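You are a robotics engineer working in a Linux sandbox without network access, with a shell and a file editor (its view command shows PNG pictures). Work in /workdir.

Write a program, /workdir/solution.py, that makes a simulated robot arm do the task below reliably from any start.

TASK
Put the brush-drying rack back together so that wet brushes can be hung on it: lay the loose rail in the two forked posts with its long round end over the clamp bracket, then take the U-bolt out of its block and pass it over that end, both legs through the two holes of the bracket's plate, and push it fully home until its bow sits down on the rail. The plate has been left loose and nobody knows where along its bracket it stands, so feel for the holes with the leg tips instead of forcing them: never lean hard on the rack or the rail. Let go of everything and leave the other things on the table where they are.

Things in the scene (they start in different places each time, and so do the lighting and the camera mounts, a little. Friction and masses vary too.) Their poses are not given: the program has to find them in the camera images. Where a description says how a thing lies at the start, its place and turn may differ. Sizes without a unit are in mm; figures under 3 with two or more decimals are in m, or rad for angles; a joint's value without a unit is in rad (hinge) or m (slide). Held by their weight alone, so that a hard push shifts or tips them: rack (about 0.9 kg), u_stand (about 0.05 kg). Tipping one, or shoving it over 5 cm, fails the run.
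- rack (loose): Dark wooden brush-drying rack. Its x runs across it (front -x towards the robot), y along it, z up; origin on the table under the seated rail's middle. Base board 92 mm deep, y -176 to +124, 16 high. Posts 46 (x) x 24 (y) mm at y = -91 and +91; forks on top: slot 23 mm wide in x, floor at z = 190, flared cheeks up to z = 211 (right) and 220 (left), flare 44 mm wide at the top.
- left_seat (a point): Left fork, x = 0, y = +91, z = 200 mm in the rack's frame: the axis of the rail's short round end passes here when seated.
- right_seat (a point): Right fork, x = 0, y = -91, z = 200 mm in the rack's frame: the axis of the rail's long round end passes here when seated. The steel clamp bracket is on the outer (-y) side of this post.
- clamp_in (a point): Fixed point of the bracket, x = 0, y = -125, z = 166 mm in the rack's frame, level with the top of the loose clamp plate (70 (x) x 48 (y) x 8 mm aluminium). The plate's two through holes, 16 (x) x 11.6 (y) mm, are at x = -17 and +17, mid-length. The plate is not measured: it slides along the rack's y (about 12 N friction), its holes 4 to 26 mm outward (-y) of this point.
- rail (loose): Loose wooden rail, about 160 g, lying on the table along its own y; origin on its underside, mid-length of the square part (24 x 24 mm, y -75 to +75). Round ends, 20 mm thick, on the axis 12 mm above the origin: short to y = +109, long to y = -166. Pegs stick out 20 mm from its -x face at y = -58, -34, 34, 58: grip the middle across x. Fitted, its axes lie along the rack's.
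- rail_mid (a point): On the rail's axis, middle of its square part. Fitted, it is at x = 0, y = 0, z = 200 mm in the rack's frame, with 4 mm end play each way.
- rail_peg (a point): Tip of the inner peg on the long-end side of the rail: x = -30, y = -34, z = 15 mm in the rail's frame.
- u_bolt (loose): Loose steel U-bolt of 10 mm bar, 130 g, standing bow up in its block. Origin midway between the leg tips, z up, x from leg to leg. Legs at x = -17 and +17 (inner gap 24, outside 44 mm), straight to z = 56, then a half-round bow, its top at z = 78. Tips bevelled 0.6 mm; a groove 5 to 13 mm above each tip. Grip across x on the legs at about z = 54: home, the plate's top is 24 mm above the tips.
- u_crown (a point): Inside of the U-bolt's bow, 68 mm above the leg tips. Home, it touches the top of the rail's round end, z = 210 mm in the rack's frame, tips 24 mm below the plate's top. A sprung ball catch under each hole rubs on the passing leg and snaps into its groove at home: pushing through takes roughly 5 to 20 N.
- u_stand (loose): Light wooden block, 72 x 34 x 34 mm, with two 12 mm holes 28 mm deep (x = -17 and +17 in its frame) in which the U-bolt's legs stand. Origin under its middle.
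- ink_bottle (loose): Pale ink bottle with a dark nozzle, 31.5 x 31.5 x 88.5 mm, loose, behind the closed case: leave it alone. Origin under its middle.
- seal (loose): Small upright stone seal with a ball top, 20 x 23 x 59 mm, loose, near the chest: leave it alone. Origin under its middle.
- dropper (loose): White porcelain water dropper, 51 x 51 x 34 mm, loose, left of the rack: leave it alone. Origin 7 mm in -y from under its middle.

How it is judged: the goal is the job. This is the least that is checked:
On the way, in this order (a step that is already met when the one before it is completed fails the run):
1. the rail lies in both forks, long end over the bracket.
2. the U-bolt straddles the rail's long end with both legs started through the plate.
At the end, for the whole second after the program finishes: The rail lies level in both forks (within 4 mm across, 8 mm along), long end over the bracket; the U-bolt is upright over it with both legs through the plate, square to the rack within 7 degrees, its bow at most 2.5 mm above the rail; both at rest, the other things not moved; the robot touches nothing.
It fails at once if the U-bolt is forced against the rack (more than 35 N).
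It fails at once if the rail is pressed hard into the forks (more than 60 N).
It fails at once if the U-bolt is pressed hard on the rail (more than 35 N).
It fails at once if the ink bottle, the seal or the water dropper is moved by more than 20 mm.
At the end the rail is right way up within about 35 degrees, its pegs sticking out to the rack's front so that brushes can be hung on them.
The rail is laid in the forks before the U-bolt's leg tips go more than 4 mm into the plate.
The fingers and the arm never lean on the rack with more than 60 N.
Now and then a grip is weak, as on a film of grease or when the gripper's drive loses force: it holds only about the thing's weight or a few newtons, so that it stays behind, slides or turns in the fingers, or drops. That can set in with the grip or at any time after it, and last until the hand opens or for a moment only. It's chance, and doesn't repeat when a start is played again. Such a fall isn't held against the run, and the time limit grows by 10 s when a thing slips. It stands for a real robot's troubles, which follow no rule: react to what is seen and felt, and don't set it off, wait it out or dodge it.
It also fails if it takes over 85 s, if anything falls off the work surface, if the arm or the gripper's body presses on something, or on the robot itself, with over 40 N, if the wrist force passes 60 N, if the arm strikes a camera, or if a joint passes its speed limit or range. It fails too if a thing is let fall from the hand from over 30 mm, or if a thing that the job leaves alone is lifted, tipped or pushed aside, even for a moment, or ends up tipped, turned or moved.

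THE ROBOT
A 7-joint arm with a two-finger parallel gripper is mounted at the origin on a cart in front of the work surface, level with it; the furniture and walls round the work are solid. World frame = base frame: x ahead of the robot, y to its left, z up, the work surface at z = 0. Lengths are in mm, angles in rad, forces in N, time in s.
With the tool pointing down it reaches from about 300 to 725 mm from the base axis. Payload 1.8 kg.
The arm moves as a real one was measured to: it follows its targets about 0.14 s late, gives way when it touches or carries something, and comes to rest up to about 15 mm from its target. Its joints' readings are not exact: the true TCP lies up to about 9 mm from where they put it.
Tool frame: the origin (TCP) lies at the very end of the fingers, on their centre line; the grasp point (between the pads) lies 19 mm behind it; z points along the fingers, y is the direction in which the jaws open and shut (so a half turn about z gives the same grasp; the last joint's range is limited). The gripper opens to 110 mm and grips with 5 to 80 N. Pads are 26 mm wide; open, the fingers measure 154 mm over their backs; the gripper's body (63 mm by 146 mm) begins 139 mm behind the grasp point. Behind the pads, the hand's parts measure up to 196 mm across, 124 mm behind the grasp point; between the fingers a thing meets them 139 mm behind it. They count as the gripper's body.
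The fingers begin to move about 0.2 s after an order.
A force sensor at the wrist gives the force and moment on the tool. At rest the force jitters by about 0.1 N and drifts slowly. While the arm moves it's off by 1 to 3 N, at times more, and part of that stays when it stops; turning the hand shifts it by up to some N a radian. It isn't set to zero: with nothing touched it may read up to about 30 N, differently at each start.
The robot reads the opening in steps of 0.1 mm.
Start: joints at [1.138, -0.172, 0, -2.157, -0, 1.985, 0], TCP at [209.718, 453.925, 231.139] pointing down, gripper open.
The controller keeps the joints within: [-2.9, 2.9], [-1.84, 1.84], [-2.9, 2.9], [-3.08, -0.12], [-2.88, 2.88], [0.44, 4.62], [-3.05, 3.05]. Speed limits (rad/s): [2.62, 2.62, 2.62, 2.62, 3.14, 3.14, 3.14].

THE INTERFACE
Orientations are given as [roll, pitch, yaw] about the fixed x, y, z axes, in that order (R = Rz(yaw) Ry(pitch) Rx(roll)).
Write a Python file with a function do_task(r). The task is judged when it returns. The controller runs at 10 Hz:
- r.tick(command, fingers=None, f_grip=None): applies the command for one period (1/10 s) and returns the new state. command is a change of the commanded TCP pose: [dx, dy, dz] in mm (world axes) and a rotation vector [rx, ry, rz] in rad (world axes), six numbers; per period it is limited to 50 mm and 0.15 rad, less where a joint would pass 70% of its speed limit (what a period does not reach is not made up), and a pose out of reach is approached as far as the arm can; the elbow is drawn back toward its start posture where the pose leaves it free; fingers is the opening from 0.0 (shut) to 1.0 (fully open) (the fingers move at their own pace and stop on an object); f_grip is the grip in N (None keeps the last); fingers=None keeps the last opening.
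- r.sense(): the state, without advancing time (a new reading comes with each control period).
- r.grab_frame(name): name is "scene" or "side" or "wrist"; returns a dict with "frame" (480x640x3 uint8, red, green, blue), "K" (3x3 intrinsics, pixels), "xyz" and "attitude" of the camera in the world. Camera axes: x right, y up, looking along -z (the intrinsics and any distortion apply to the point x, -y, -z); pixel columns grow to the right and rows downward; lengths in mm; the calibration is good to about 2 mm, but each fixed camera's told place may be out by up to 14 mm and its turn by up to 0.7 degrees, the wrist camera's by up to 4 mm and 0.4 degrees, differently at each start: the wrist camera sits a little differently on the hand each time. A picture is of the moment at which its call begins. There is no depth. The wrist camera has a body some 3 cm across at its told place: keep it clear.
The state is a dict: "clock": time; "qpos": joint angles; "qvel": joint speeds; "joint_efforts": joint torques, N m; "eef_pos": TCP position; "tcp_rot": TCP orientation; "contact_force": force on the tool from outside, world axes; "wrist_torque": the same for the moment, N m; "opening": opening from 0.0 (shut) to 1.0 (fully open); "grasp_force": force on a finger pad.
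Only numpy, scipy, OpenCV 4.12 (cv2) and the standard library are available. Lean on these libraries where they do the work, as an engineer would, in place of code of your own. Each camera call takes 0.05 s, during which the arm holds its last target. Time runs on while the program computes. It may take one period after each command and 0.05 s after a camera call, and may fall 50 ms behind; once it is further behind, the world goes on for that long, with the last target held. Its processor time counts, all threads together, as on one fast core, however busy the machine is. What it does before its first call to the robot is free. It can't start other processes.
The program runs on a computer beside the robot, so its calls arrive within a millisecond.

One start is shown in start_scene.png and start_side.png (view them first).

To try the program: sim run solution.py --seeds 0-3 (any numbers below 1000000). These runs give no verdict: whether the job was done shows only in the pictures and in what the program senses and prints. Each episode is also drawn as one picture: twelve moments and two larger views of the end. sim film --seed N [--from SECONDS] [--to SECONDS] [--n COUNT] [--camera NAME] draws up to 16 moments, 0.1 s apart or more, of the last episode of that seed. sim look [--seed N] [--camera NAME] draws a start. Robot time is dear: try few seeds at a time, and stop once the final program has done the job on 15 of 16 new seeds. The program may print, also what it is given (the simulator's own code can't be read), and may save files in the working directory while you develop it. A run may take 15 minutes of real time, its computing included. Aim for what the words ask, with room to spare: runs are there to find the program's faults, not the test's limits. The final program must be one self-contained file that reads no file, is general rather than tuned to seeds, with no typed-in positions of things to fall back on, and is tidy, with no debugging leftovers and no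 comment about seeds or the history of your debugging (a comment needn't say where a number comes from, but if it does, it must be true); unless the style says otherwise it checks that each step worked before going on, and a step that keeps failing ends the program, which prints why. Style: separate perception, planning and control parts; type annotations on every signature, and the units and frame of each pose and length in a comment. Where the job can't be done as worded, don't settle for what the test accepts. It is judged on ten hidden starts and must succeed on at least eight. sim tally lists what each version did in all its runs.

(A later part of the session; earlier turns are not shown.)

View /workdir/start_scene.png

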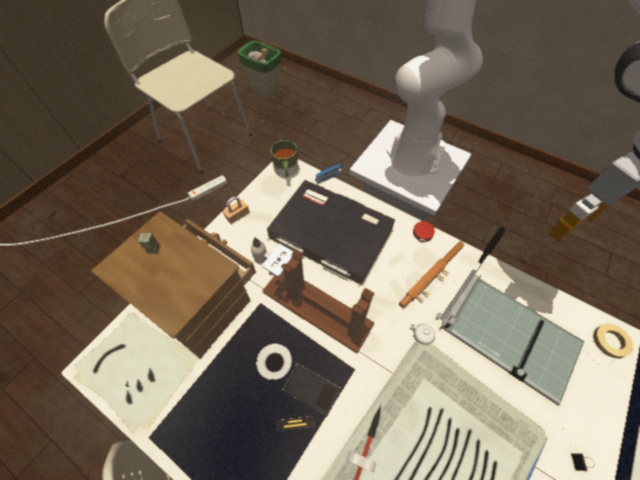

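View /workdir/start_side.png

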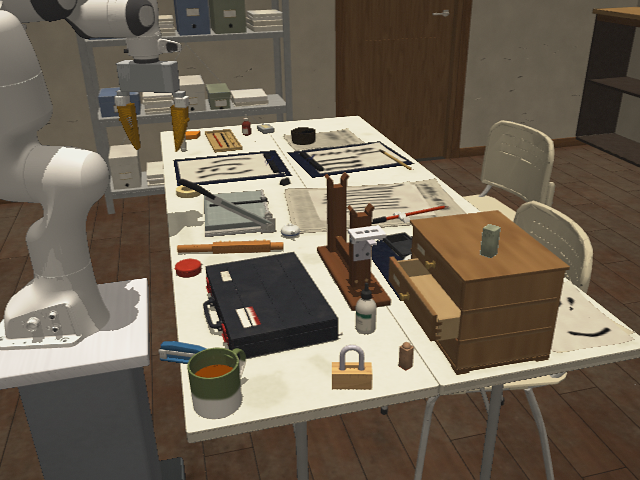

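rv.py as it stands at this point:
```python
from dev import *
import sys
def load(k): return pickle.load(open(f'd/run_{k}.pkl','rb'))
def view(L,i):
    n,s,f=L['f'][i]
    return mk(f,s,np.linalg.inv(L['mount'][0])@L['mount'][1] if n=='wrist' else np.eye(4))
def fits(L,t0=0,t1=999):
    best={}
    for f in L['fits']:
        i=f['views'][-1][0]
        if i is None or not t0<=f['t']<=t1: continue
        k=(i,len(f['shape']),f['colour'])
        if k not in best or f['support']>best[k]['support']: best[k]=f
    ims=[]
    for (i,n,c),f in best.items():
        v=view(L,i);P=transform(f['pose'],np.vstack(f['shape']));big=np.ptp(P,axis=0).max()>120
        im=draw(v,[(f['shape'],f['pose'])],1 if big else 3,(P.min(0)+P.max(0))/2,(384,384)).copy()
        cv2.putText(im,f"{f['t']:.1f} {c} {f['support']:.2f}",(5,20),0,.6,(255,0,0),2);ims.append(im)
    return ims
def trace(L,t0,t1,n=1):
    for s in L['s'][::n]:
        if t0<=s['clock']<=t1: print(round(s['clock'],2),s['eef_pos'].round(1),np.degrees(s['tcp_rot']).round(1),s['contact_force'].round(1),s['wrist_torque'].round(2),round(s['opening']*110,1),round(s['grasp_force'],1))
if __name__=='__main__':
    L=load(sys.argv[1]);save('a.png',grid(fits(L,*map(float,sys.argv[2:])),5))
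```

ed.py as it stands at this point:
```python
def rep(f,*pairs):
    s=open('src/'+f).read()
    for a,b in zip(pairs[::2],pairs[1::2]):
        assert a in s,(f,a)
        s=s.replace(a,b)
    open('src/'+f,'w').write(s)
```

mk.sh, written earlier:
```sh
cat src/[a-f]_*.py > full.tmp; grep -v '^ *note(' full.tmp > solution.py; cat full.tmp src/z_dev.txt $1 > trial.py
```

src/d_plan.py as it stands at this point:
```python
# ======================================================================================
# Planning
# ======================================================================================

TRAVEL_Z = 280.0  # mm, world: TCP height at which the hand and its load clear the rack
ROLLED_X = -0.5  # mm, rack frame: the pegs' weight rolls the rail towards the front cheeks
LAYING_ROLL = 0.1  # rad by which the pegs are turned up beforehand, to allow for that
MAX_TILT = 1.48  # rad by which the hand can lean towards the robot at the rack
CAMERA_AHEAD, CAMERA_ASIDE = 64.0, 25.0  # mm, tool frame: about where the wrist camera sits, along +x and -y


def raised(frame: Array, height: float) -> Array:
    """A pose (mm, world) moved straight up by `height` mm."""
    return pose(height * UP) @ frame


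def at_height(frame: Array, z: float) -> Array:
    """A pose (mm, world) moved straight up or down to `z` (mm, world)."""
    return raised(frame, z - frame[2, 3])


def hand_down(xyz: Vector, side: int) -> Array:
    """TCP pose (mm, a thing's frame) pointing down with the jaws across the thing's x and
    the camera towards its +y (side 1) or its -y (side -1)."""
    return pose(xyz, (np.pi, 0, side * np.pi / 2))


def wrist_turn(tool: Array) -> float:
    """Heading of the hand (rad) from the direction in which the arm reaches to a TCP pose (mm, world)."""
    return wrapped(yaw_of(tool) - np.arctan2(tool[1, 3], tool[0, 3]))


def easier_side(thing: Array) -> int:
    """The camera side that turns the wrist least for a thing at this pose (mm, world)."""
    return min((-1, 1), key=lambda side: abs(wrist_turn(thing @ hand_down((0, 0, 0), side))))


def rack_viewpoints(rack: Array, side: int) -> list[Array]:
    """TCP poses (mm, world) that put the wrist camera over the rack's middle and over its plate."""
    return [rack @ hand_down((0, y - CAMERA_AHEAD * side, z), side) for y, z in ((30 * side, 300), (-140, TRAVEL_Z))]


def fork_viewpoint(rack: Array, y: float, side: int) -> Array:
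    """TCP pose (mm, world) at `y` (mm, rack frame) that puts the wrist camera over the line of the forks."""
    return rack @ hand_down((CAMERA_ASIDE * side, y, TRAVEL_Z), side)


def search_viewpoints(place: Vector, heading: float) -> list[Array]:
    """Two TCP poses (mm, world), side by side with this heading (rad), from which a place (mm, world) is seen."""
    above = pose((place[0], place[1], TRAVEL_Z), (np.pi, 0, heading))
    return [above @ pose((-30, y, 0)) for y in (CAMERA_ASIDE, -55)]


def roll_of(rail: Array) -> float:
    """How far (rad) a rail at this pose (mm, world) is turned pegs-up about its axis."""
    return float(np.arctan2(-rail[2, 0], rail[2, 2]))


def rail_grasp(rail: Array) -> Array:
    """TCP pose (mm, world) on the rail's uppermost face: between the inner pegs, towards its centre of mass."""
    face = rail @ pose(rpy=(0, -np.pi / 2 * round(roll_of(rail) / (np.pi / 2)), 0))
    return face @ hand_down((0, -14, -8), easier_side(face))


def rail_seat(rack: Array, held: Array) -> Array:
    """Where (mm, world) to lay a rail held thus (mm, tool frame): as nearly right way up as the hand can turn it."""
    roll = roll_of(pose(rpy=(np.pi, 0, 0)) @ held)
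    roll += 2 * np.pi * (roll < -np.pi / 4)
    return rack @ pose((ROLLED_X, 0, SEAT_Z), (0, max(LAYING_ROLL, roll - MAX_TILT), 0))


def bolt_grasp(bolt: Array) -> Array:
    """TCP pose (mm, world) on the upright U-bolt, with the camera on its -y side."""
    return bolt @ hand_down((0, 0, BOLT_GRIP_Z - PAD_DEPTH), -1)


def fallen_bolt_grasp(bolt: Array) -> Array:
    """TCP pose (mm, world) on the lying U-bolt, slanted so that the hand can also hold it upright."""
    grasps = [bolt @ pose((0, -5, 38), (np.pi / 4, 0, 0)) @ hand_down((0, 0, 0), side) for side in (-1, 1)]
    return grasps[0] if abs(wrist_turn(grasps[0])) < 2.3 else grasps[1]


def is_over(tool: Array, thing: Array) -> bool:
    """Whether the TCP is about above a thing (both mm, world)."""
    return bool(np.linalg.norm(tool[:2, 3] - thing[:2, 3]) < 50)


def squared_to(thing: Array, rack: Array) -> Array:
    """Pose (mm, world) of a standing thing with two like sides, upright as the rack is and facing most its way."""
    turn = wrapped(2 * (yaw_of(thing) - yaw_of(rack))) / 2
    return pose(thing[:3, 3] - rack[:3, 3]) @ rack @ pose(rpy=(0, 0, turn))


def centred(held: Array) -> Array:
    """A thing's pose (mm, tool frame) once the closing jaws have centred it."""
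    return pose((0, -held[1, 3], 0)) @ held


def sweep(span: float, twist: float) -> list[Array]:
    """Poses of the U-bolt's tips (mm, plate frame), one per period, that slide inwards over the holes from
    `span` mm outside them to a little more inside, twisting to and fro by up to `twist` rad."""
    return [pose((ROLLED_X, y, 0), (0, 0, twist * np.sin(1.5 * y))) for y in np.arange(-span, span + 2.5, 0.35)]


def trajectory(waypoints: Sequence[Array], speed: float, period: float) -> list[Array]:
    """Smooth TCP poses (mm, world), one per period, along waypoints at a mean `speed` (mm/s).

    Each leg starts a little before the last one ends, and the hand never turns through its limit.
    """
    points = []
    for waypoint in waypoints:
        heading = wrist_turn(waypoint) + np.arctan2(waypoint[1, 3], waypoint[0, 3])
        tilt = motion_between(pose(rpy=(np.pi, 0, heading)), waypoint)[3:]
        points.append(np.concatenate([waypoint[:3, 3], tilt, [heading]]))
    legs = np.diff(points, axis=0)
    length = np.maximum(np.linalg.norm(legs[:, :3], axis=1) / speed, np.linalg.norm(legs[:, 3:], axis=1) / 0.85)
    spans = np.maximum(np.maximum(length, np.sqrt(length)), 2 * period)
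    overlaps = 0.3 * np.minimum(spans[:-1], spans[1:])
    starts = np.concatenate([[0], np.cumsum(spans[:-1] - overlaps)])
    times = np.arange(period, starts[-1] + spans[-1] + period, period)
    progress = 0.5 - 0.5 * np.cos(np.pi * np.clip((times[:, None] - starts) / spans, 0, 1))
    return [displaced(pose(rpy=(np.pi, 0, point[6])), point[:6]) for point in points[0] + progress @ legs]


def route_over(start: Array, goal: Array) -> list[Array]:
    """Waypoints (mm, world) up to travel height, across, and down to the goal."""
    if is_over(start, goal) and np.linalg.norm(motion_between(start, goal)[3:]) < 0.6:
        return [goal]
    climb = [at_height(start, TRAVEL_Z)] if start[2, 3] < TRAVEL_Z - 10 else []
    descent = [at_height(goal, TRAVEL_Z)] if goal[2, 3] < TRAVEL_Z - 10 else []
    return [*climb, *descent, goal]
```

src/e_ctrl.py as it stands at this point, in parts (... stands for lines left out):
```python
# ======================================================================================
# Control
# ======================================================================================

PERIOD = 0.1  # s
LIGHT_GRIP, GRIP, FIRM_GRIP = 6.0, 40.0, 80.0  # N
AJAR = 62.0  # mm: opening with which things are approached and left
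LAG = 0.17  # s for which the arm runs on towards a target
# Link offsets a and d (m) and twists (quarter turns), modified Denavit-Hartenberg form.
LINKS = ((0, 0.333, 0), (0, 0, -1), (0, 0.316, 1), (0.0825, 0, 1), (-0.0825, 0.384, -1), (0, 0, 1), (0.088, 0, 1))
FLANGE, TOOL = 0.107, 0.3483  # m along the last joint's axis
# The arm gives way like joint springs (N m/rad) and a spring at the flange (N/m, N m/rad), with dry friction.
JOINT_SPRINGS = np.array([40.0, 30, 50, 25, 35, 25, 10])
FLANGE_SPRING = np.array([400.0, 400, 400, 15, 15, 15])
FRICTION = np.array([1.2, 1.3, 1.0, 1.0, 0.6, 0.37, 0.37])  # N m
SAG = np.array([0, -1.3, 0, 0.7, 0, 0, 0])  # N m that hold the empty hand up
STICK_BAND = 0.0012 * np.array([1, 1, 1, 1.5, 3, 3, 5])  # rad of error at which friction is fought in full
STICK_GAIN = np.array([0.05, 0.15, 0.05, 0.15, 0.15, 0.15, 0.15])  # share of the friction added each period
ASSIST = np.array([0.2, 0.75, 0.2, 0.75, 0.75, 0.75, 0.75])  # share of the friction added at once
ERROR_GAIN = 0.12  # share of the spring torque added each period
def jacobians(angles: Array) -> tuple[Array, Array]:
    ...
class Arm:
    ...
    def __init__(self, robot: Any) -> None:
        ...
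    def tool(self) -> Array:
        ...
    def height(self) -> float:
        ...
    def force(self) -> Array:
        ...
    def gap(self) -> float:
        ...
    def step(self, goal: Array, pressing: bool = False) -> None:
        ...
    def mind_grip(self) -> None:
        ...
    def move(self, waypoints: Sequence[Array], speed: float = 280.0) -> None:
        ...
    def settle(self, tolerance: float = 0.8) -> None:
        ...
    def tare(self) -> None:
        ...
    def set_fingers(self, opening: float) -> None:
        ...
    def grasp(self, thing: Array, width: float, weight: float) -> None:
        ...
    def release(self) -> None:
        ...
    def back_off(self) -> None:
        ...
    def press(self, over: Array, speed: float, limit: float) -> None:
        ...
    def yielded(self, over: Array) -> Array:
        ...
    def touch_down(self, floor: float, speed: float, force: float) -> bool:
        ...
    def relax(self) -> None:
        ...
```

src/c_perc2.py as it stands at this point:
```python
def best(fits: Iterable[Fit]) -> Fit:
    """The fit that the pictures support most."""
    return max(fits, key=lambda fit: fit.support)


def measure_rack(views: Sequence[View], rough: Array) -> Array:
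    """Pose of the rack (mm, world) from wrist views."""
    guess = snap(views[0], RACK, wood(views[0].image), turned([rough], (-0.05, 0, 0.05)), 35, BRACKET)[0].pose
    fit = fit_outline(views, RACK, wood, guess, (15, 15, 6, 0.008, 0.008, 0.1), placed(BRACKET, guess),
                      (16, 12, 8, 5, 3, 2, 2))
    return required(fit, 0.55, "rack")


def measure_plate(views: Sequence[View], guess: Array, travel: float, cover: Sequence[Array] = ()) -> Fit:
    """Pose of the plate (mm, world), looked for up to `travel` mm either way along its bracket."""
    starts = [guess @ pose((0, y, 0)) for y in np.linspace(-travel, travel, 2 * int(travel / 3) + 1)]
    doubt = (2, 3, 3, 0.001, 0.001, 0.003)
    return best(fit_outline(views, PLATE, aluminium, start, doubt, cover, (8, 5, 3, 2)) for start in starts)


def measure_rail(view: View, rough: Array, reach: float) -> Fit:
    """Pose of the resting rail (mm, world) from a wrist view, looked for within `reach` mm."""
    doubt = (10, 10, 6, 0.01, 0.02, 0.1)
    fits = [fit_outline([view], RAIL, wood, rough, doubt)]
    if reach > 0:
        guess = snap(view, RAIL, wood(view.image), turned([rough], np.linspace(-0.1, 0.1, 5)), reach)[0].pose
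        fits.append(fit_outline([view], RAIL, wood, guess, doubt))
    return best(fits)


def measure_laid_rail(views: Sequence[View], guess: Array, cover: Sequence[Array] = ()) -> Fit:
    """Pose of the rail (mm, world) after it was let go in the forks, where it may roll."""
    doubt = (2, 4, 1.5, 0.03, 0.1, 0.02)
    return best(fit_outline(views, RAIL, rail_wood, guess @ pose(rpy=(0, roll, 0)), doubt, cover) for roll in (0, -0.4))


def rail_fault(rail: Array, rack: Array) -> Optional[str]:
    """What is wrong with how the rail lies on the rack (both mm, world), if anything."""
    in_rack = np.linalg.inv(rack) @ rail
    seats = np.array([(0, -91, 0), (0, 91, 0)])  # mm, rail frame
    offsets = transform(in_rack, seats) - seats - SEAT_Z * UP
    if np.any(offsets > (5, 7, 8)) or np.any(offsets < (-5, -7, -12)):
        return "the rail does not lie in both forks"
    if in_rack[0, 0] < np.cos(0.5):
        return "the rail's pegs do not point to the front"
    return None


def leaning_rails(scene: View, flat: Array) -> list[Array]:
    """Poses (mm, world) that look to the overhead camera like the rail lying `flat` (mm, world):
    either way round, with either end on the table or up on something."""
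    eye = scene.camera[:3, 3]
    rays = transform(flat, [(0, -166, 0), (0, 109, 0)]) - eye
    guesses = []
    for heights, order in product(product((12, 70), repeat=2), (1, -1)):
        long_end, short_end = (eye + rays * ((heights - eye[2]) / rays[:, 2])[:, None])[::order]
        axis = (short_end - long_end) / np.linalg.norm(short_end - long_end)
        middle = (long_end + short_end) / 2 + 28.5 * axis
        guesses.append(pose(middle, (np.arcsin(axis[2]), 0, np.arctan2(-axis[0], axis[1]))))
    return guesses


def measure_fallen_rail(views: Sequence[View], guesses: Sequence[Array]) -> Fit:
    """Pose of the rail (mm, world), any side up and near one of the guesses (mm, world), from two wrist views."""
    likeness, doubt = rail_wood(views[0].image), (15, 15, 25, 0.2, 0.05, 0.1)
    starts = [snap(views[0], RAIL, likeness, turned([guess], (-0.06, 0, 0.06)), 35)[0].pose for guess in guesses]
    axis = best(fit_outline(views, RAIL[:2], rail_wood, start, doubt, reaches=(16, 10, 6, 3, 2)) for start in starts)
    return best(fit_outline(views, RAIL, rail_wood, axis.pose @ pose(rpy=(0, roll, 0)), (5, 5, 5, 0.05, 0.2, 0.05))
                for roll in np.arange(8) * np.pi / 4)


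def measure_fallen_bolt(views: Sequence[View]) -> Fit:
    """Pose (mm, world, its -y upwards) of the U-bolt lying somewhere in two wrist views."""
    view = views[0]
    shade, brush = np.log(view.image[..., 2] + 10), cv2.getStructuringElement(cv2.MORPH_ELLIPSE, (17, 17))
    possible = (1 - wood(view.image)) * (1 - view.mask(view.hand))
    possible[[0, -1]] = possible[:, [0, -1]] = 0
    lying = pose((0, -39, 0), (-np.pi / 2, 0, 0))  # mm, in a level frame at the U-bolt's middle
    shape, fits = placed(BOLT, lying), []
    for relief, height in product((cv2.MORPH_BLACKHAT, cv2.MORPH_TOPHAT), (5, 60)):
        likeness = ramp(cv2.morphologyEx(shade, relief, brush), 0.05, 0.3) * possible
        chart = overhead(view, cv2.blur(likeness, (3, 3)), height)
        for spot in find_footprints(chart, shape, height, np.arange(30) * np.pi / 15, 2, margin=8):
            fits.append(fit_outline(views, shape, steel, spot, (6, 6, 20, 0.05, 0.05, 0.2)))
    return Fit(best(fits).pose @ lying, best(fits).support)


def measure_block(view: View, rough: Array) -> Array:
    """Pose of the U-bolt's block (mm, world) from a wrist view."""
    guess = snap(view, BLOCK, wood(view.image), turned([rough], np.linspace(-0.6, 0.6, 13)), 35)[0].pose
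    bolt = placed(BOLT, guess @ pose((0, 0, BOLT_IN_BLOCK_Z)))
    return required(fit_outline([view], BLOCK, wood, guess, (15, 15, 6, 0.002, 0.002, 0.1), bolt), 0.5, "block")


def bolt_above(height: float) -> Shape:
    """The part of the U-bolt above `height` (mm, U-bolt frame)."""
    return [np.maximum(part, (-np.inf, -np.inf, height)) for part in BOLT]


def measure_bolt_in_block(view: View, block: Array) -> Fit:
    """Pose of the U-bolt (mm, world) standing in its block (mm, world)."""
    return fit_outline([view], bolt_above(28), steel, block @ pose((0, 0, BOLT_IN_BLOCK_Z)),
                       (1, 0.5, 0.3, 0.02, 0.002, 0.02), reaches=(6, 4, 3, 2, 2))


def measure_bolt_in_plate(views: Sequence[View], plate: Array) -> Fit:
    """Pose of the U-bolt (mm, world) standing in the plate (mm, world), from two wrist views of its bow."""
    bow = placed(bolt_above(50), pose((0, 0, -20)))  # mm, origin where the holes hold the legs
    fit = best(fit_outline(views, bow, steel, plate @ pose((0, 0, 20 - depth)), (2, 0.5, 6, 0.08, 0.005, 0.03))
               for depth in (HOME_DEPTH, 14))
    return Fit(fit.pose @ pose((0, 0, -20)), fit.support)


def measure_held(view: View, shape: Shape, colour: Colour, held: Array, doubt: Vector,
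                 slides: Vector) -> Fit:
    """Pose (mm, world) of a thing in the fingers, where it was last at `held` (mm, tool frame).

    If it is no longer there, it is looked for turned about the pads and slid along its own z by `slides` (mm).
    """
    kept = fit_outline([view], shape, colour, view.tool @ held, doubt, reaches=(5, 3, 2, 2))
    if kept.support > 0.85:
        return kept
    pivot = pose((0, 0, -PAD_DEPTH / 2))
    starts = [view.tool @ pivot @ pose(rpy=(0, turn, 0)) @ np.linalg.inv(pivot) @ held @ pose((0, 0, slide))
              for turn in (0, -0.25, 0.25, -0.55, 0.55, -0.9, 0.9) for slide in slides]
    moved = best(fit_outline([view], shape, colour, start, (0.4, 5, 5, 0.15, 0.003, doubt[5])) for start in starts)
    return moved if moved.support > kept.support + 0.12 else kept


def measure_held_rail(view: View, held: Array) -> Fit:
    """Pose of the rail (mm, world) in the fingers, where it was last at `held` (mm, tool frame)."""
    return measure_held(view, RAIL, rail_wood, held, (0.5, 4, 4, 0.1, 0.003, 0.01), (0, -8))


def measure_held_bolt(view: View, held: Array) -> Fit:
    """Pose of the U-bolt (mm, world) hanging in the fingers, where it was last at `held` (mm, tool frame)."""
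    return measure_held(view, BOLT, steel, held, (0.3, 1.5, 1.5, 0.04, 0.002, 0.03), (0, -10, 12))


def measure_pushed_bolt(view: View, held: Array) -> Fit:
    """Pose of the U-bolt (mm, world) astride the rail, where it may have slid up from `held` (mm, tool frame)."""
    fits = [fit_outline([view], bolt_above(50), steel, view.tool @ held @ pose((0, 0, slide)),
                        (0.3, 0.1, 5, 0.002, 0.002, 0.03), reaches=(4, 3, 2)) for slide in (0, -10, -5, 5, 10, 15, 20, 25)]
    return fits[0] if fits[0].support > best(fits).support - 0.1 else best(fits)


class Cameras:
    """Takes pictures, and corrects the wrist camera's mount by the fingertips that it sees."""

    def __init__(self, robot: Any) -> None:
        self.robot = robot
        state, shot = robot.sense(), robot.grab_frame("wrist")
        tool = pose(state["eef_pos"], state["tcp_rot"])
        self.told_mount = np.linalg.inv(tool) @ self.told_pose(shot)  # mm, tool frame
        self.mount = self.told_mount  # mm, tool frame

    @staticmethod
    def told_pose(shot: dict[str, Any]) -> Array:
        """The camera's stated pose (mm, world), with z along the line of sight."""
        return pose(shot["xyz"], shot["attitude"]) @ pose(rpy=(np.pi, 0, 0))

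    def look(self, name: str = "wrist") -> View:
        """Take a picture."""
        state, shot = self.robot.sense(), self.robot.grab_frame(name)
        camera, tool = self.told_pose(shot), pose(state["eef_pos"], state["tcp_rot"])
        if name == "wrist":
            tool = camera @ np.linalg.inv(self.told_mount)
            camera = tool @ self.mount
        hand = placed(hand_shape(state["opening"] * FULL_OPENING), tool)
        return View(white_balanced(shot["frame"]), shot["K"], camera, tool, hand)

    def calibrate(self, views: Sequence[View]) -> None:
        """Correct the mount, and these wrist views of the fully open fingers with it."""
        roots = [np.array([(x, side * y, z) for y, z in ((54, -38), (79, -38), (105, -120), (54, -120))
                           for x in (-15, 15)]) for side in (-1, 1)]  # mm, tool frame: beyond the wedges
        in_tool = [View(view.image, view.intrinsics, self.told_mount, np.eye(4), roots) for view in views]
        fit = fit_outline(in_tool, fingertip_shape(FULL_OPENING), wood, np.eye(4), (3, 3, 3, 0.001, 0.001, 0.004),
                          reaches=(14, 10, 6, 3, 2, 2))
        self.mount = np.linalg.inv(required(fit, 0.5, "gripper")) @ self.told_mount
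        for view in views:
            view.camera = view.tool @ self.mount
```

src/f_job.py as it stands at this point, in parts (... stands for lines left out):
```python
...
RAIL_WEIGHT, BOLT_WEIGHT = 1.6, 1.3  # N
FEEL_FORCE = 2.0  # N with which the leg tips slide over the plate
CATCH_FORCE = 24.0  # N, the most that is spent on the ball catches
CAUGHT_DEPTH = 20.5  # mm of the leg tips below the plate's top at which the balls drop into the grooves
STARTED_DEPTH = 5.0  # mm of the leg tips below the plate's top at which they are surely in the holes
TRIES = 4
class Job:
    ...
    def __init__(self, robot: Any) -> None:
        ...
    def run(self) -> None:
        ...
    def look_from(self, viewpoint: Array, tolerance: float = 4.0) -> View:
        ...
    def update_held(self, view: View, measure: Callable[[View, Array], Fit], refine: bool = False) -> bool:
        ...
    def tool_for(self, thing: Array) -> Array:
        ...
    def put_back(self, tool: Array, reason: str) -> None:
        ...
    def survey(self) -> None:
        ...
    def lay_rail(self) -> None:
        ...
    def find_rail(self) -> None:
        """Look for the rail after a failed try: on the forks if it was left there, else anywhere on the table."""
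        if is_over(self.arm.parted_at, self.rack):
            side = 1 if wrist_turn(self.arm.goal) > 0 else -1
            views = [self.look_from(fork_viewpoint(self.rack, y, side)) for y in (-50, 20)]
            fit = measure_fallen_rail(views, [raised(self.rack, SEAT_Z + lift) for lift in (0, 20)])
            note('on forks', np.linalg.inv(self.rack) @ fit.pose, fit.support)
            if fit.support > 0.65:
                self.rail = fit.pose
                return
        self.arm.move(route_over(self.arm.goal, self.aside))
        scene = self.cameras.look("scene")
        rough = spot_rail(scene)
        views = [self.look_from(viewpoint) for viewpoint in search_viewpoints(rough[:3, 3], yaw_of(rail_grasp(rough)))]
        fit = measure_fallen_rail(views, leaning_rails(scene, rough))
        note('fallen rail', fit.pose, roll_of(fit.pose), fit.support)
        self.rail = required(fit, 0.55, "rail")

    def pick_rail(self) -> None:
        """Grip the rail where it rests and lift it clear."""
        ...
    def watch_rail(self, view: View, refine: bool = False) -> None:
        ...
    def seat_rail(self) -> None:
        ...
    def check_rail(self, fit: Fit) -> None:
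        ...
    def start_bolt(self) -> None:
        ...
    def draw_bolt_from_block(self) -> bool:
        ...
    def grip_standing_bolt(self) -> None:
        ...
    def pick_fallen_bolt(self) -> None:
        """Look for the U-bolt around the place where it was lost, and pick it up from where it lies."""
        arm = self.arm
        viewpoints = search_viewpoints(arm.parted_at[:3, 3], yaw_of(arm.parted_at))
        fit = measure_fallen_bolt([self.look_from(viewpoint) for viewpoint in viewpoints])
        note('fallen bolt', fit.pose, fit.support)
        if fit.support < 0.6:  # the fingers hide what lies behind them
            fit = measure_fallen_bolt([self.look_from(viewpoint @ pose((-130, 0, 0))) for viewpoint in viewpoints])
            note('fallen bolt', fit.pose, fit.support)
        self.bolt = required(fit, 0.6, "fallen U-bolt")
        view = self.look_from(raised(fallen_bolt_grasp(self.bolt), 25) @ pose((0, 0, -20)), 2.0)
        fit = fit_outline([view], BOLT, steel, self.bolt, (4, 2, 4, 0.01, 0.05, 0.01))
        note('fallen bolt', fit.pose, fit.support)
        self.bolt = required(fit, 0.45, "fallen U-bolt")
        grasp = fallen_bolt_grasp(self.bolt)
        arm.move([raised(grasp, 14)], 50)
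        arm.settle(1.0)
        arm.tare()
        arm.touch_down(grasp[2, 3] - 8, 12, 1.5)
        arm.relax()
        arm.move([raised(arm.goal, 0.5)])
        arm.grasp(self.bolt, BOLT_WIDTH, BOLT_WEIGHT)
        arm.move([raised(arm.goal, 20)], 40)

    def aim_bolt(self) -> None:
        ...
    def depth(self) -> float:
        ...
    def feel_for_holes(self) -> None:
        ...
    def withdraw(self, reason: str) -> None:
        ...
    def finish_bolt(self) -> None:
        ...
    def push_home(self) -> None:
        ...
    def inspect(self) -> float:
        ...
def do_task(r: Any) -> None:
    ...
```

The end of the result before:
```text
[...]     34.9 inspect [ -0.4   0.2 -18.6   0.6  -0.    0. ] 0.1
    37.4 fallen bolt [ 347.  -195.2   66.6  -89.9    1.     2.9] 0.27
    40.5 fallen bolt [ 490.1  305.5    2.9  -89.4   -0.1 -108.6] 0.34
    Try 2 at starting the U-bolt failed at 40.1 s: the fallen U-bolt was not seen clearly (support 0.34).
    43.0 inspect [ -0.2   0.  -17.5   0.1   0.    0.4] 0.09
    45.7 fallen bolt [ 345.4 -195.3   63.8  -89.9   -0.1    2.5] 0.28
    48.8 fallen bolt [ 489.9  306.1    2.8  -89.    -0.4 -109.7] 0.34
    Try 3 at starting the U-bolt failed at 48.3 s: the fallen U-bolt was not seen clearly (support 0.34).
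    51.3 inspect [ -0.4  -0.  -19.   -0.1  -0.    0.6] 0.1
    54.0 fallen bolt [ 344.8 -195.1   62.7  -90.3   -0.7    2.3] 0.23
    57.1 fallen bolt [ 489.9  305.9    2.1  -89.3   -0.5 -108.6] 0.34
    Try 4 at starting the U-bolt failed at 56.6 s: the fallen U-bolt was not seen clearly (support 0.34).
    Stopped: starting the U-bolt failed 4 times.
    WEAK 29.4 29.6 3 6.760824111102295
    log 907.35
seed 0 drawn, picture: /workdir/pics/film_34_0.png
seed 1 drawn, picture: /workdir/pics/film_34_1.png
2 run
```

```bash
cd /workdir; sim film --seed 1 --from 31.4 --to 33.4 --n 12 --camera side;  python3 -c "
from rv import *
L=load('907.35');trace(L,29.1,30)
I=[i for i,(n,s,f) in enumerate(L['f']) if 33<s['clock']<41]
A=load('887.71')
save('a.png',grid([cv2.resize(x,(480,480)) for x in fits(A,35,50)[:4]]+[cv2.resize(L['f'][i][2]['frame'],(480,480)) for i in I],4))"
```

View /workdir/a.png

View /workdir/pics/film_34_0.png

```text
picture: /workdir/pics/part_0_1.png
29.11 [ 431.3 -355.1   44.5] [-179.5    0.2  -84.1] [-0.3 -3.3 -2. ] [-0.01 -0.11  0.  ] 62.0 0.0
29.21 [ 431.4 -355.2   44.4] [-179.5    0.2  -84.1] [-0.8 -3.2 -0.4] [-0.01  0.07  0.01] 40.3 40.0
29.31 [ 431.4 -355.2   44.4] [-179.5    0.2  -84.1] [-0.9 -3.4 -0.4] [0.01 0.07 0.01] 40.3 40.0
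29.41 [ 431.4 -355.2   44.4] [-179.5    0.2  -84.1] [-0.8 -3.2 -1.3] [-0.04  0.03 -0.  ] 40.1 16.5
29.51 [ 431.6 -355.2   44.6] [-179.4    0.2  -84.1] [-0.5 -3.2 -2.8] [-0.01 -0.05  0.01] 41.5 6.9
29.61 [ 432.6 -355.6   45.3] [-179.4    0.2  -84.2] [-0.2 -3.4 -2.7] [0.   0.01 0.01] 41.5 6.8
29.71 [ 433.7 -355.9   47.4] [-179.4    0.2  -84.2] [ 0.3 -3.5 -3.5] [-0.06 -0.07  0.01] 36.0 80.9
29.81 [ 433.7 -355.5   51.3] [-179.4    0.3  -84.3] [-0.5 -3.5 -4.1] [-0.03 -0.14  0.01] 35.8 80.9
29.91 [ 433.  -354.6   57.6] [-179.4    0.4  -84.3] [-0.3 -4.1 -3.8] [-0.04 -0.1   0.01] 35.8 80.9
```

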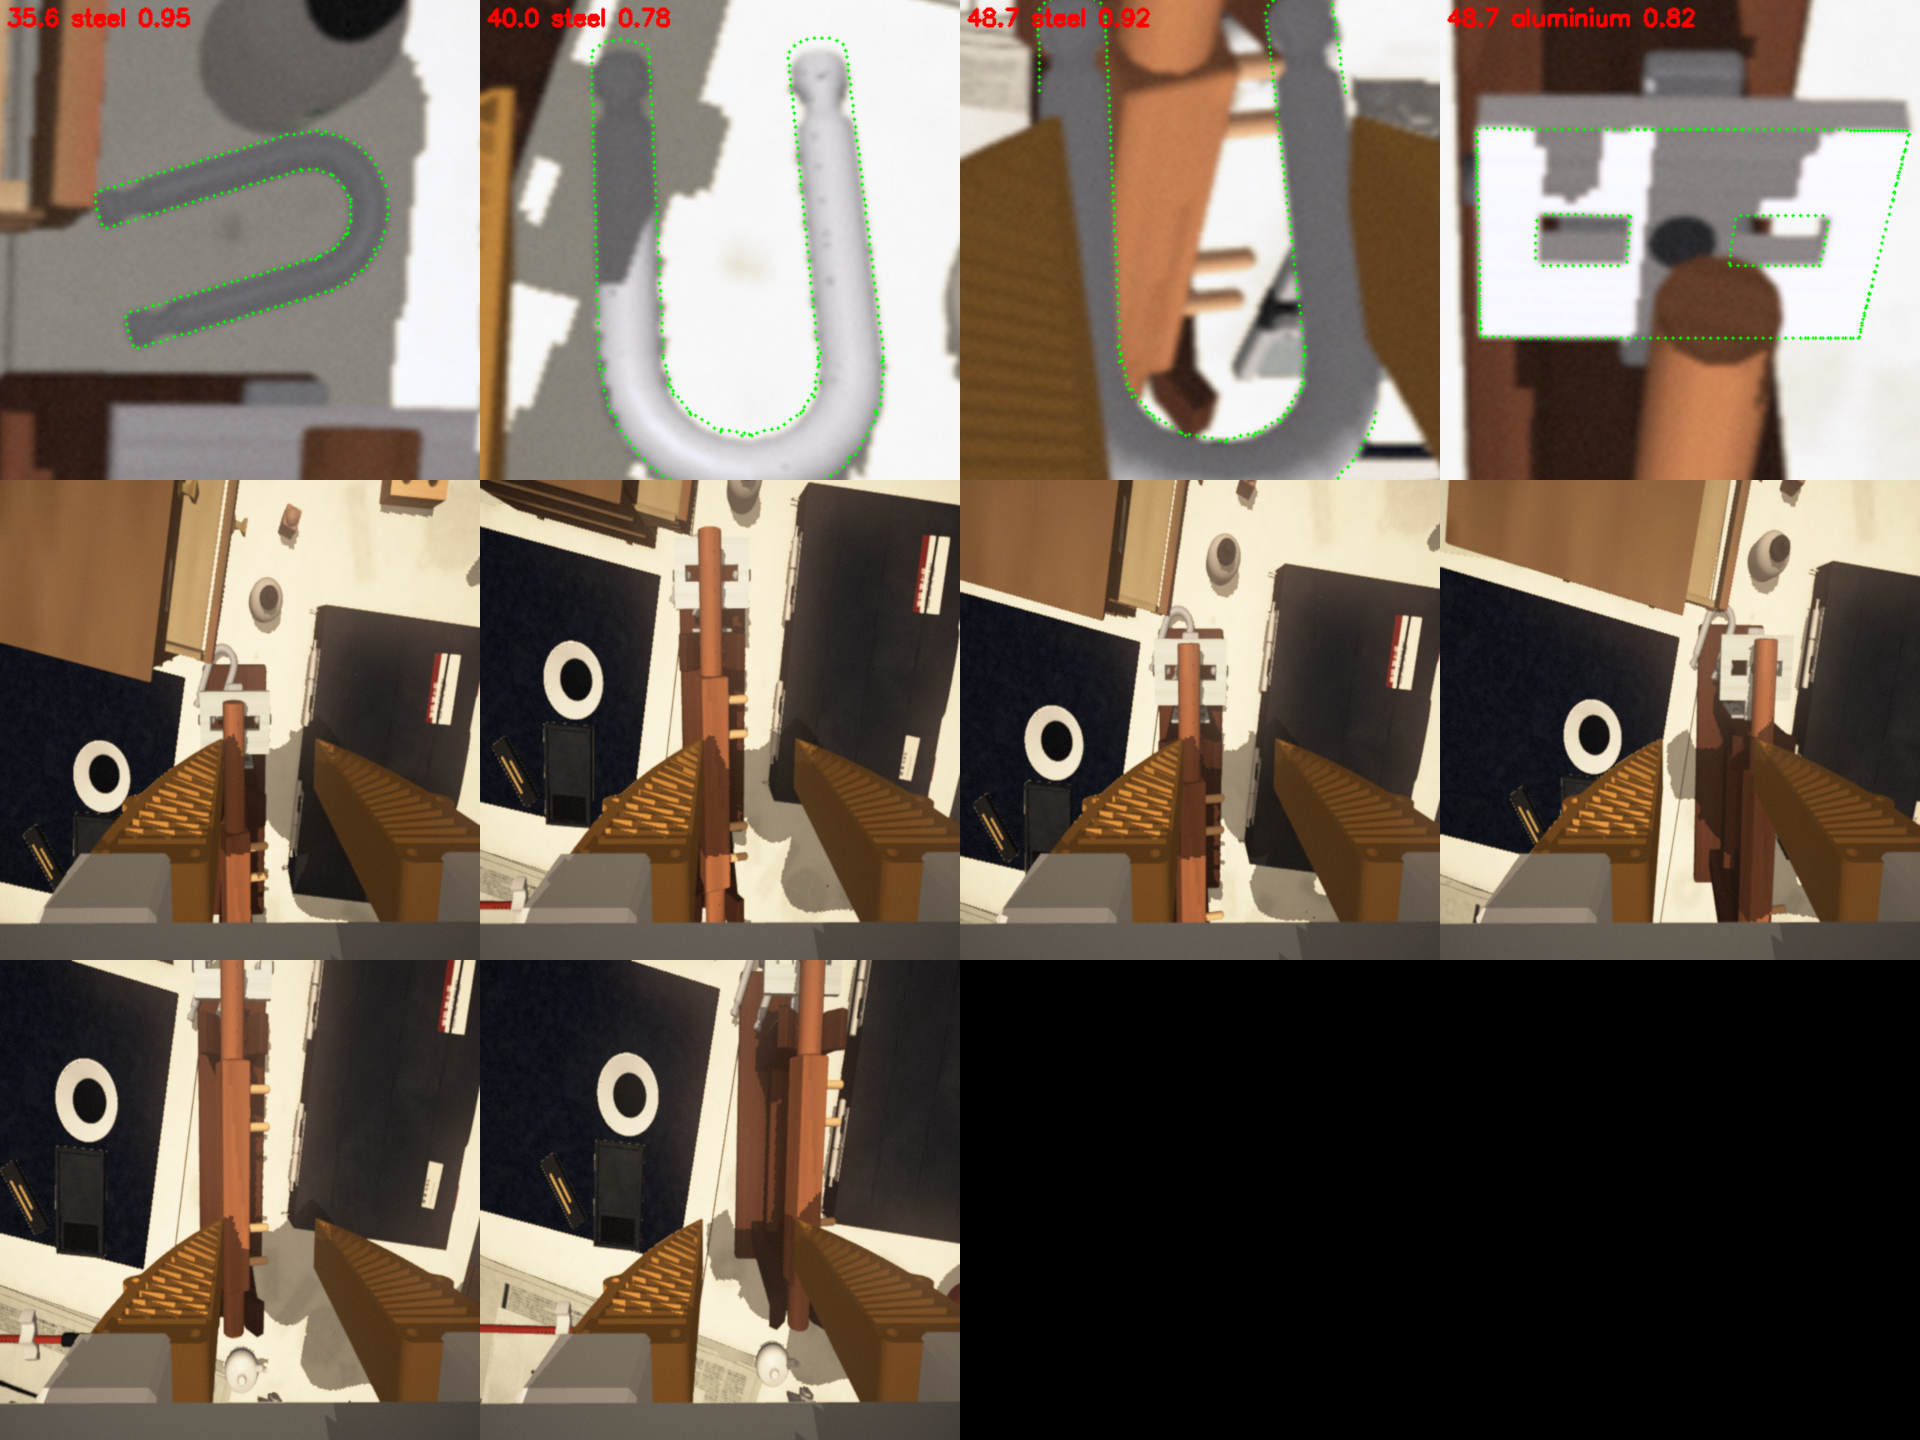

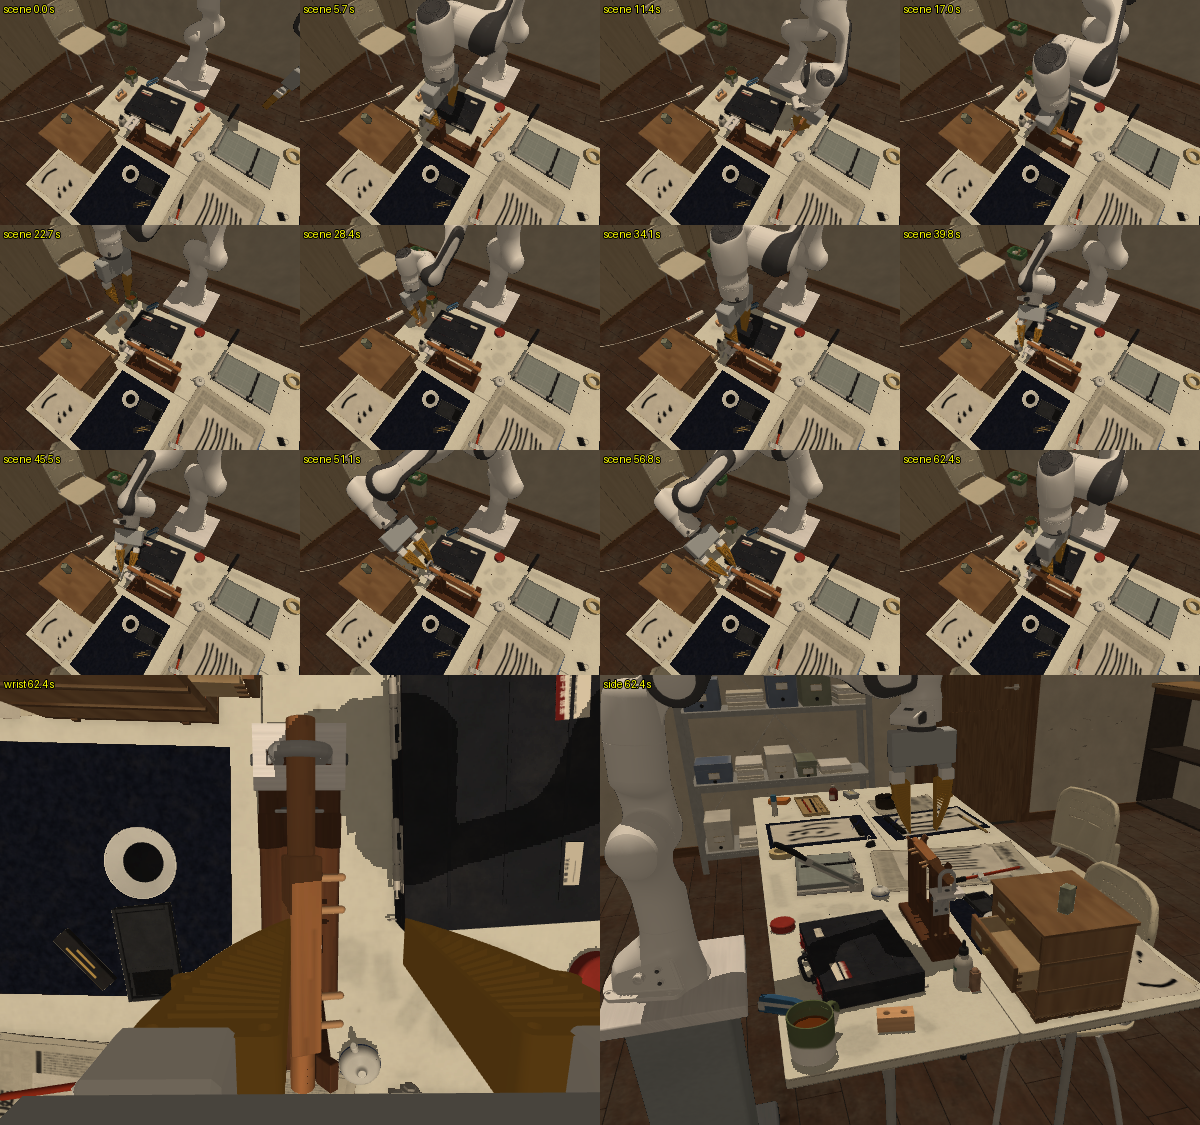

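```bash
cd /workdir; python3 - <<'E'
from ed import rep
rep('d_plan.py','''    grasps = [bolt @ pose((0, -5, 38), (np.pi / 4, 0, 0)) @ hand_down((0, 0, 0), side) for side in (-1, 1)]
    return grasps[0] if abs(wrist_turn(grasps[0])) < 2.3 else grasps[1]
''','''    corner = bolt @ pose((0, 4, BOLT_GRIP_Z - 1))  # mm, world: where the fingertips' lower corners go
    steep, shallow = (corner @ pose(rpy=(lean, 0, 0)) @ hand_down((0, -13, 0), side)
                      for lean, side in ((1.15, 1), (0.8, -1)))
    return steep if abs(wrist_turn(steep)) < 2.6 else shallow


def hand_clears(grasp: Array, obstacles: Sequence[Array]) -> bool:
    """Whether the fingers, ajar at this TCP pose, miss small upright things with these tops (all mm, world)."""
    for top, share in product(obstacles, np.linspace(0.1, 1, 10)):
        x, y, z = transform(np.linalg.inv(grasp), top * (1, 1, share))
        if z < 10 and np.hypot(max(abs(x) - 13, 0), max(abs(y) - AJAR / 2 + 0.45 * z, 0)) < 16:
            return False
    return True
''',"MAX_TILT =","AJAR = 62.0  # mm: opening with which things are approached and left\nMAX_TILT =")
rep('e_ctrl.py',"AJAR = 62.0  # mm: opening with which things are approached and left\n","")
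rep('c_perc2.py',"def measure_block",'''def spot_bystanders(view: View) -> list[Array]:
    """Tops (mm, world) of what looks from above like the ink bottle's dark nozzle or the brown seal."""
    tops = []
    for mask, height in ((view.image.max(axis=2) < 60, 75), (wood(view.image) > 0.5, 40)):
        _, _, stats, centres = cv2.connectedComponentsWithStats(mask.astype(np.uint8))
        for (_, _, width, length, area), centre in zip(stats[1:], centres[1:]):
            ray = view.camera[:3, :3] @ np.linalg.solve(view.intrinsics, (*centre, 1))
            distance = (height - view.camera[2, 3]) / ray[2]
            if 13 < np.sqrt(area) * distance / view.intrinsics[0, 0] < 38 and area > 0.35 * max(width, length) ** 2:
                tops.append(view.camera[:3, 3] + distance * ray + 15 * UP)
    return tops


def measure_block''')
rep('f_job.py','''        viewpoints = search_viewpoints(arm.parted_at[:3, 3], yaw_of(arm.parted_at))
        fit = measure_fallen_bolt([self.look_from(viewpoint) for viewpoint in viewpoints])
        note('fallen bolt', fit.pose, fit.support)
        if fit.support < 0.6:  # the fingers hide what lies behind them
            fit = measure_fallen_bolt([self.look_from(viewpoint @ pose((-130, 0, 0))) for viewpoint in viewpoints])
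            note('fallen bolt', fit.pose, fit.support)
        self.bolt = required(fit, 0.6, "fallen U-bolt")
''','''        viewpoints = search_viewpoints(arm.parted_at[:3, 3], yaw_of(bolt_grasp(self.rack)))
        for retreat in (0, 130):  # the fingers hide what lies behind them
            views = [self.look_from(viewpoint @ pose((-retreat, 0, 0))) for viewpoint in viewpoints]
            fit = measure_fallen_bolt(views)
            note('fallen bolt', fit.pose, fit.support, np.array(spot_bystanders(views[0])))
            if fit.support > 0.55:
                break
        self.bolt = required(fit, 0.55, "fallen U-bolt")
        if not hand_clears(fallen_bolt_grasp(self.bolt), spot_bystanders(views[0])):
            raise StepFailed("the fallen U-bolt cannot be reached without disturbing something")
''',"raised(fallen_bolt_grasp(self.bolt), 25) @ pose((0, 0, -20))","raised(fallen_bolt_grasp(self.bolt), 40)",
"""        self.rail = required(fit, 0.55, "rail")
""","""        self.rail = required(fit, 0.55, "rail")
        if not hand_clears(rail_grasp(self.rail), spot_bystanders(views[0])):
            raise StepFailed("the fallen rail cannot be reached without disturbing something")
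""")
E
python3 -c "
from rv import *
exec(open('src/c_perc2.py').read()+open('src/d_plan.py').read())
for k,t in (('887.71',33.5),('907.35',35.2)):
  L=load(k);i=[i for i,(n,s,f) in enumerate(L['f']) if s['clock']>t][0];o=spot_bystanders(view(L,i));print(np.array(o),hand_clears(fallen_bolt_grasp(pose((640,-134,11),np.radians([-92,0,107]))),o))
"
sed 's/COND/g>30 and p[2]>75/' inj.txt > i.txt; sh mk.sh i.txt; cp trial.py drop_bolt.py; sim run drop_bolt.py --seeds 8-9
sed 's/COND/g<30 and p[2]>250 and p[0]>450/' inj.txt > i.txt; sh mk.sh i.txt; cp trial.py drop_rail.py; sim run drop_rail.py --seeds 5-6
```

```text
[[ 596.46 -195.3    90.  ]
 [ 598.61   -9.82   90.  ]
 [ 786.42    7.6    90.  ]
 [ 635.94 -227.19   55.  ]
 [ 646.22  -64.34   55.  ]] False
[[785.62   3.51  90.  ]
 [582.15   4.35  90.  ]
 [576.6   41.72  90.  ]] True
seed 8: ran (56.8 s, 2.9 s of it while the program computed)
  peaks (forces smoothed over 0.04 s; joint_speed as a share of its limit): {'wrist_N': 5.99, 'joint_speed': 0.54}
  printed:
    5.2 plate [  -0.3 -148.9  170.6   -0.    -0.    -0.1] 0.89
    12.5 held [  14.1    0.4   -6.9 -179.9   -0.    90. ] 0.94
    14.5 held [  14.     0.2   -6.8 -179.9    0.    90.1] 0.84
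    15.3 held [ 14.    0.2  -6.9 179.9  -0.   90. ] 0.82
    18.3 touch -1.06 [-0.8 -0.   2.7]
    20.3 rail [ -1.9   0.7 197.8   0.4  -5.8  -0.1] 0.79
    26.3 bolt [-0.   0.1  6.  -0.4 -0.  -0.1] 0.76
    INJECT 29.0667 [ 423.2  -348.27   75.56]
    Try 1 at starting the U-bolt failed at 30.5 s: it slipped out of the fingers.
    32.4 bolt [-0.1  0.2  6.  -0.8 -0.  -0.6] 0.25
    35.2 fallen bolt [295.5 -90.7   4.2 -90.   -0.    3.2] 0.26 [[ 624.8 -286.4   55. ]]
    38.0 fallen bolt [ 380.3 -332.    15.5  -90.    -0.5 -100.8] 0.33 [[ 577.1 -169.5   90. ]
     [ 761.1  -13.5   90. ]
     [ 625.8 -282.7   55. ]]
    Try 2 at starting the U-bolt failed at 37.6 s: the fallen U-bolt was not seen clearly (support 0.33).
    40.9 bolt [-0.2  0.2  6.  -1.  -0.  -0.8] 0.29
    43.8 fallen bolt [296.1 -90.2   4.9 -90.1   0.    4. ] 0.26 [[ 624.8 -286.1   55. ]]
    46.7 fallen bolt [ 380.  -331.9   15.7  -90.    -0.4 -100.8] 0.36 [[ 577.1 -169.5   90. ]
     [ 761.1  -13.5   90. ]
     [ 625.9 -282.7   55. ]]
    Try 3 at starting the U-bolt failed at 46.3 s: the fallen U-bolt was not seen clearly (support 0.36).
    49.6 bolt [-0.1  0.1  6.  -0.6 -0.  -0.5] 0.25
    52.5 fallen bolt [296.2 -90.2   5.2 -90.    0.    4. ] 0.25 [[ 624.8 -286.2   55. ]]
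    55.5 fallen bolt [ 380.1 -332.1   14.4  -90.1   -0.4 -100.9] 0.34 [[ 577.  -169.5   90. ]
     [ 761.1  -13.6   90. ]
     [ 625.7 -282.6   55. ]]
    Try 4 at starting the U-bolt failed at 55.0 s: the fallen U-bolt was not seen clearly (support 0.34).
    Stopped: starting the U-bolt failed 4 times.
    log 877.45
seed 9: ran (51.8 s, 0.45 s of it while the program computed)
  peaks (forces smoothed over 0.04 s; joint_speed as a share of its limit): {'wrist_N': 5.98, 'joint_speed': 0.38}
  printed:
    5.8 plate [   0.6 -149.7  168.9    0.     0.    -0. ] 0.82
    13.7 held [ -14.2    0.1   -7.4 -179.3   -0.   -90. ] 0.95
    15.8 held [ -14.2    0.2   -7.1 -179.6   -0.   -90. ] 0.87
    16.6 held [ -14.2    0.2   -7.3 -179.7   -0.   -90.1] 0.87
    19.6 touch -2.25 [-0.9 -0.1  4.7]
    21.9 rail [ -1.    0.3 197.6   0.4  -5.1   0.1] 0.92
    25.4 bolt [ 0.1  0.1  6.  -0.3  0.   0.1] 0.84
    INJECT 28.55 [ 498.97 -299.88   76.01]
    Try 1 at starting the U-bolt failed at 29.9 s: it slipped out of the fingers.
    31.9 bolt [-0.9  0.1  6.  -0.4 -0.  -0.4] 0.88
    37.3 held [   0.2    0.1   34.  -179.5    0.   -89.9] 1.0
    37.3 plate [ 0.1 -1.4 -0.2 -0.   0.  -0. ] 1.0
    43.0 held [   0.2    0.1   33.9 -179.5    0.   -89.8] 0.78
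    43.0 touch 1.63 [-0.4 -0.   3.1]
    44.2 sank [-1.6  0.6 -2.4  0.   0.2  0.3] [ 0.4 -0.1  0.1]
    44.9 held [   0.1    0.1   34.  -179.5    0.   -89.8] 0.82
    44.9 in 10.0 [ 0.5 -0.   0.3]
    46.3  h 23.94 [-0.6  0.3  2.3]
    47.0  h 23.79 [-1.1  0.   1.8]
    50.4 inspect [ -0.9   0.  -22.9   0.1   0.   -0.1] 0.85
    50.5 rail [ -1.3  -0.  197.8   0.6  -6.7   0. ] 0.92
    Done: the rail lies in the forks and the U-bolt is home.
    log 879.36
seed 8 drawn, picture: /workdir/pics/film_36_8.png
seed 9 drawn, picture: /workdir/pics/film_36_9.png
2 run
seed 5: ran (58.68 s, 1.93 s of it while the program computed)
  peaks (forces smoothed over 0.04 s; joint_speed as a share of its limit): {'wrist_N': 16.25, 'joint_speed': 0.49}
  printed:
    5.8 plate [   0.9 -138.5  170.7    0.    -0.     0. ] 0.97
    13.1 held [ -13.8    0.2   -7.  -179.5   -0.   -89.9] 0.96
    INJECT 13.6 [452.91 195.74 283.33]
    Try 1 at laying the rail failed at 15.0 s: it slipped out of the fingers.
    17.2 on forks [ 18.8  26.7 200.9 -84.4 -80.   83.5] 0.37
    22.9 fallen rail [584.6 124.5  15.1   1.1  -1.9  -6. ] -0.03 0.98
    Try 2 at laying the rail failed at 27.7 s: the arm stays 12 mm from its goal.
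    30.9 on forks [-14.3  -0.8 210.4  84.  -27.9 -87.7] 0.44
    37.8 fallen rail [584.6 124.4  15.2   1.1  -1.9  -6. ] -0.03 0.97
    Try 3 at laying the rail failed at 42.5 s: the arm stays 12 mm from its goal.
    45.8 on forks [-29.9  -3.8 225.5 176.9 -37.6 179.2] 0.35
    52.5 fallen rail [584.7 124.6  14.6  20.9  87.5  14.9] 1.53 0.98
    Try 4 at laying the rail failed at 57.3 s: the arm stays 14 mm from its goal.
    Stopped: laying the rail failed 4 times.
    log 898.44
seed 6: ran (56.68 s, 2.08 s of it while the program computed)
  peaks (forces smoothed over 0.04 s; joint_speed as a share of its limit): {'wrist_N': 17.12, 'joint_speed': 0.64}
  printed:
    5.0 plate [  -0.4 -147.4  169.3    0.    -0.    -0.1] 0.78
    12.5 held [  14.2    0.3   -6.6 -179.7    0.    90.1] 0.96
    INJECT 13.2833 [452.33 167.52 282.45]
    Try 1 at laying the rail failed at 14.7 s: it slipped out of the fingers.
    17.2 on forks [   9.8   23.6  265.7  102.3  -60.2 -101.6] 0.28
    23.0 fallen rail [531.7 125.8  25.3  -6.3  -8.   14.7] -0.14 0.91
    Try 2 at laying the rail failed at 28.9 s: the hand met something in its way.
    32.0 on forks [ 19.9  25.  189.9 -94.2 -75.5  93.6] 0.42
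    37.8 fallen rail [527.1 132.3  22.7  -2.6 -35.3  16.9] -0.62 0.93
    Try 3 at laying the rail failed at 43.1 s: the arm stays 11 mm from its goal.
    46.5 on forks [  19.5   24.9  191.1 -109.3  -74.8  109.3] 0.47
    52.4 fallen rail [528.4 130.1  23.9  -3.2 -32.6  15. ] -0.57 0.97
    Try 4 at laying the rail failed at 55.3 s: the arm stays 14 mm from its goal.
    Stopped: laying the rail failed 4 times.
    WEAK 10.7 13.5 28 27.697802561801836
    log 907.32
seed 5 drawn, picture: /workdir/pics/film_38_5.png
seed 6 drawn, picture: /workdir/pics/film_38_6.png
2 run
```

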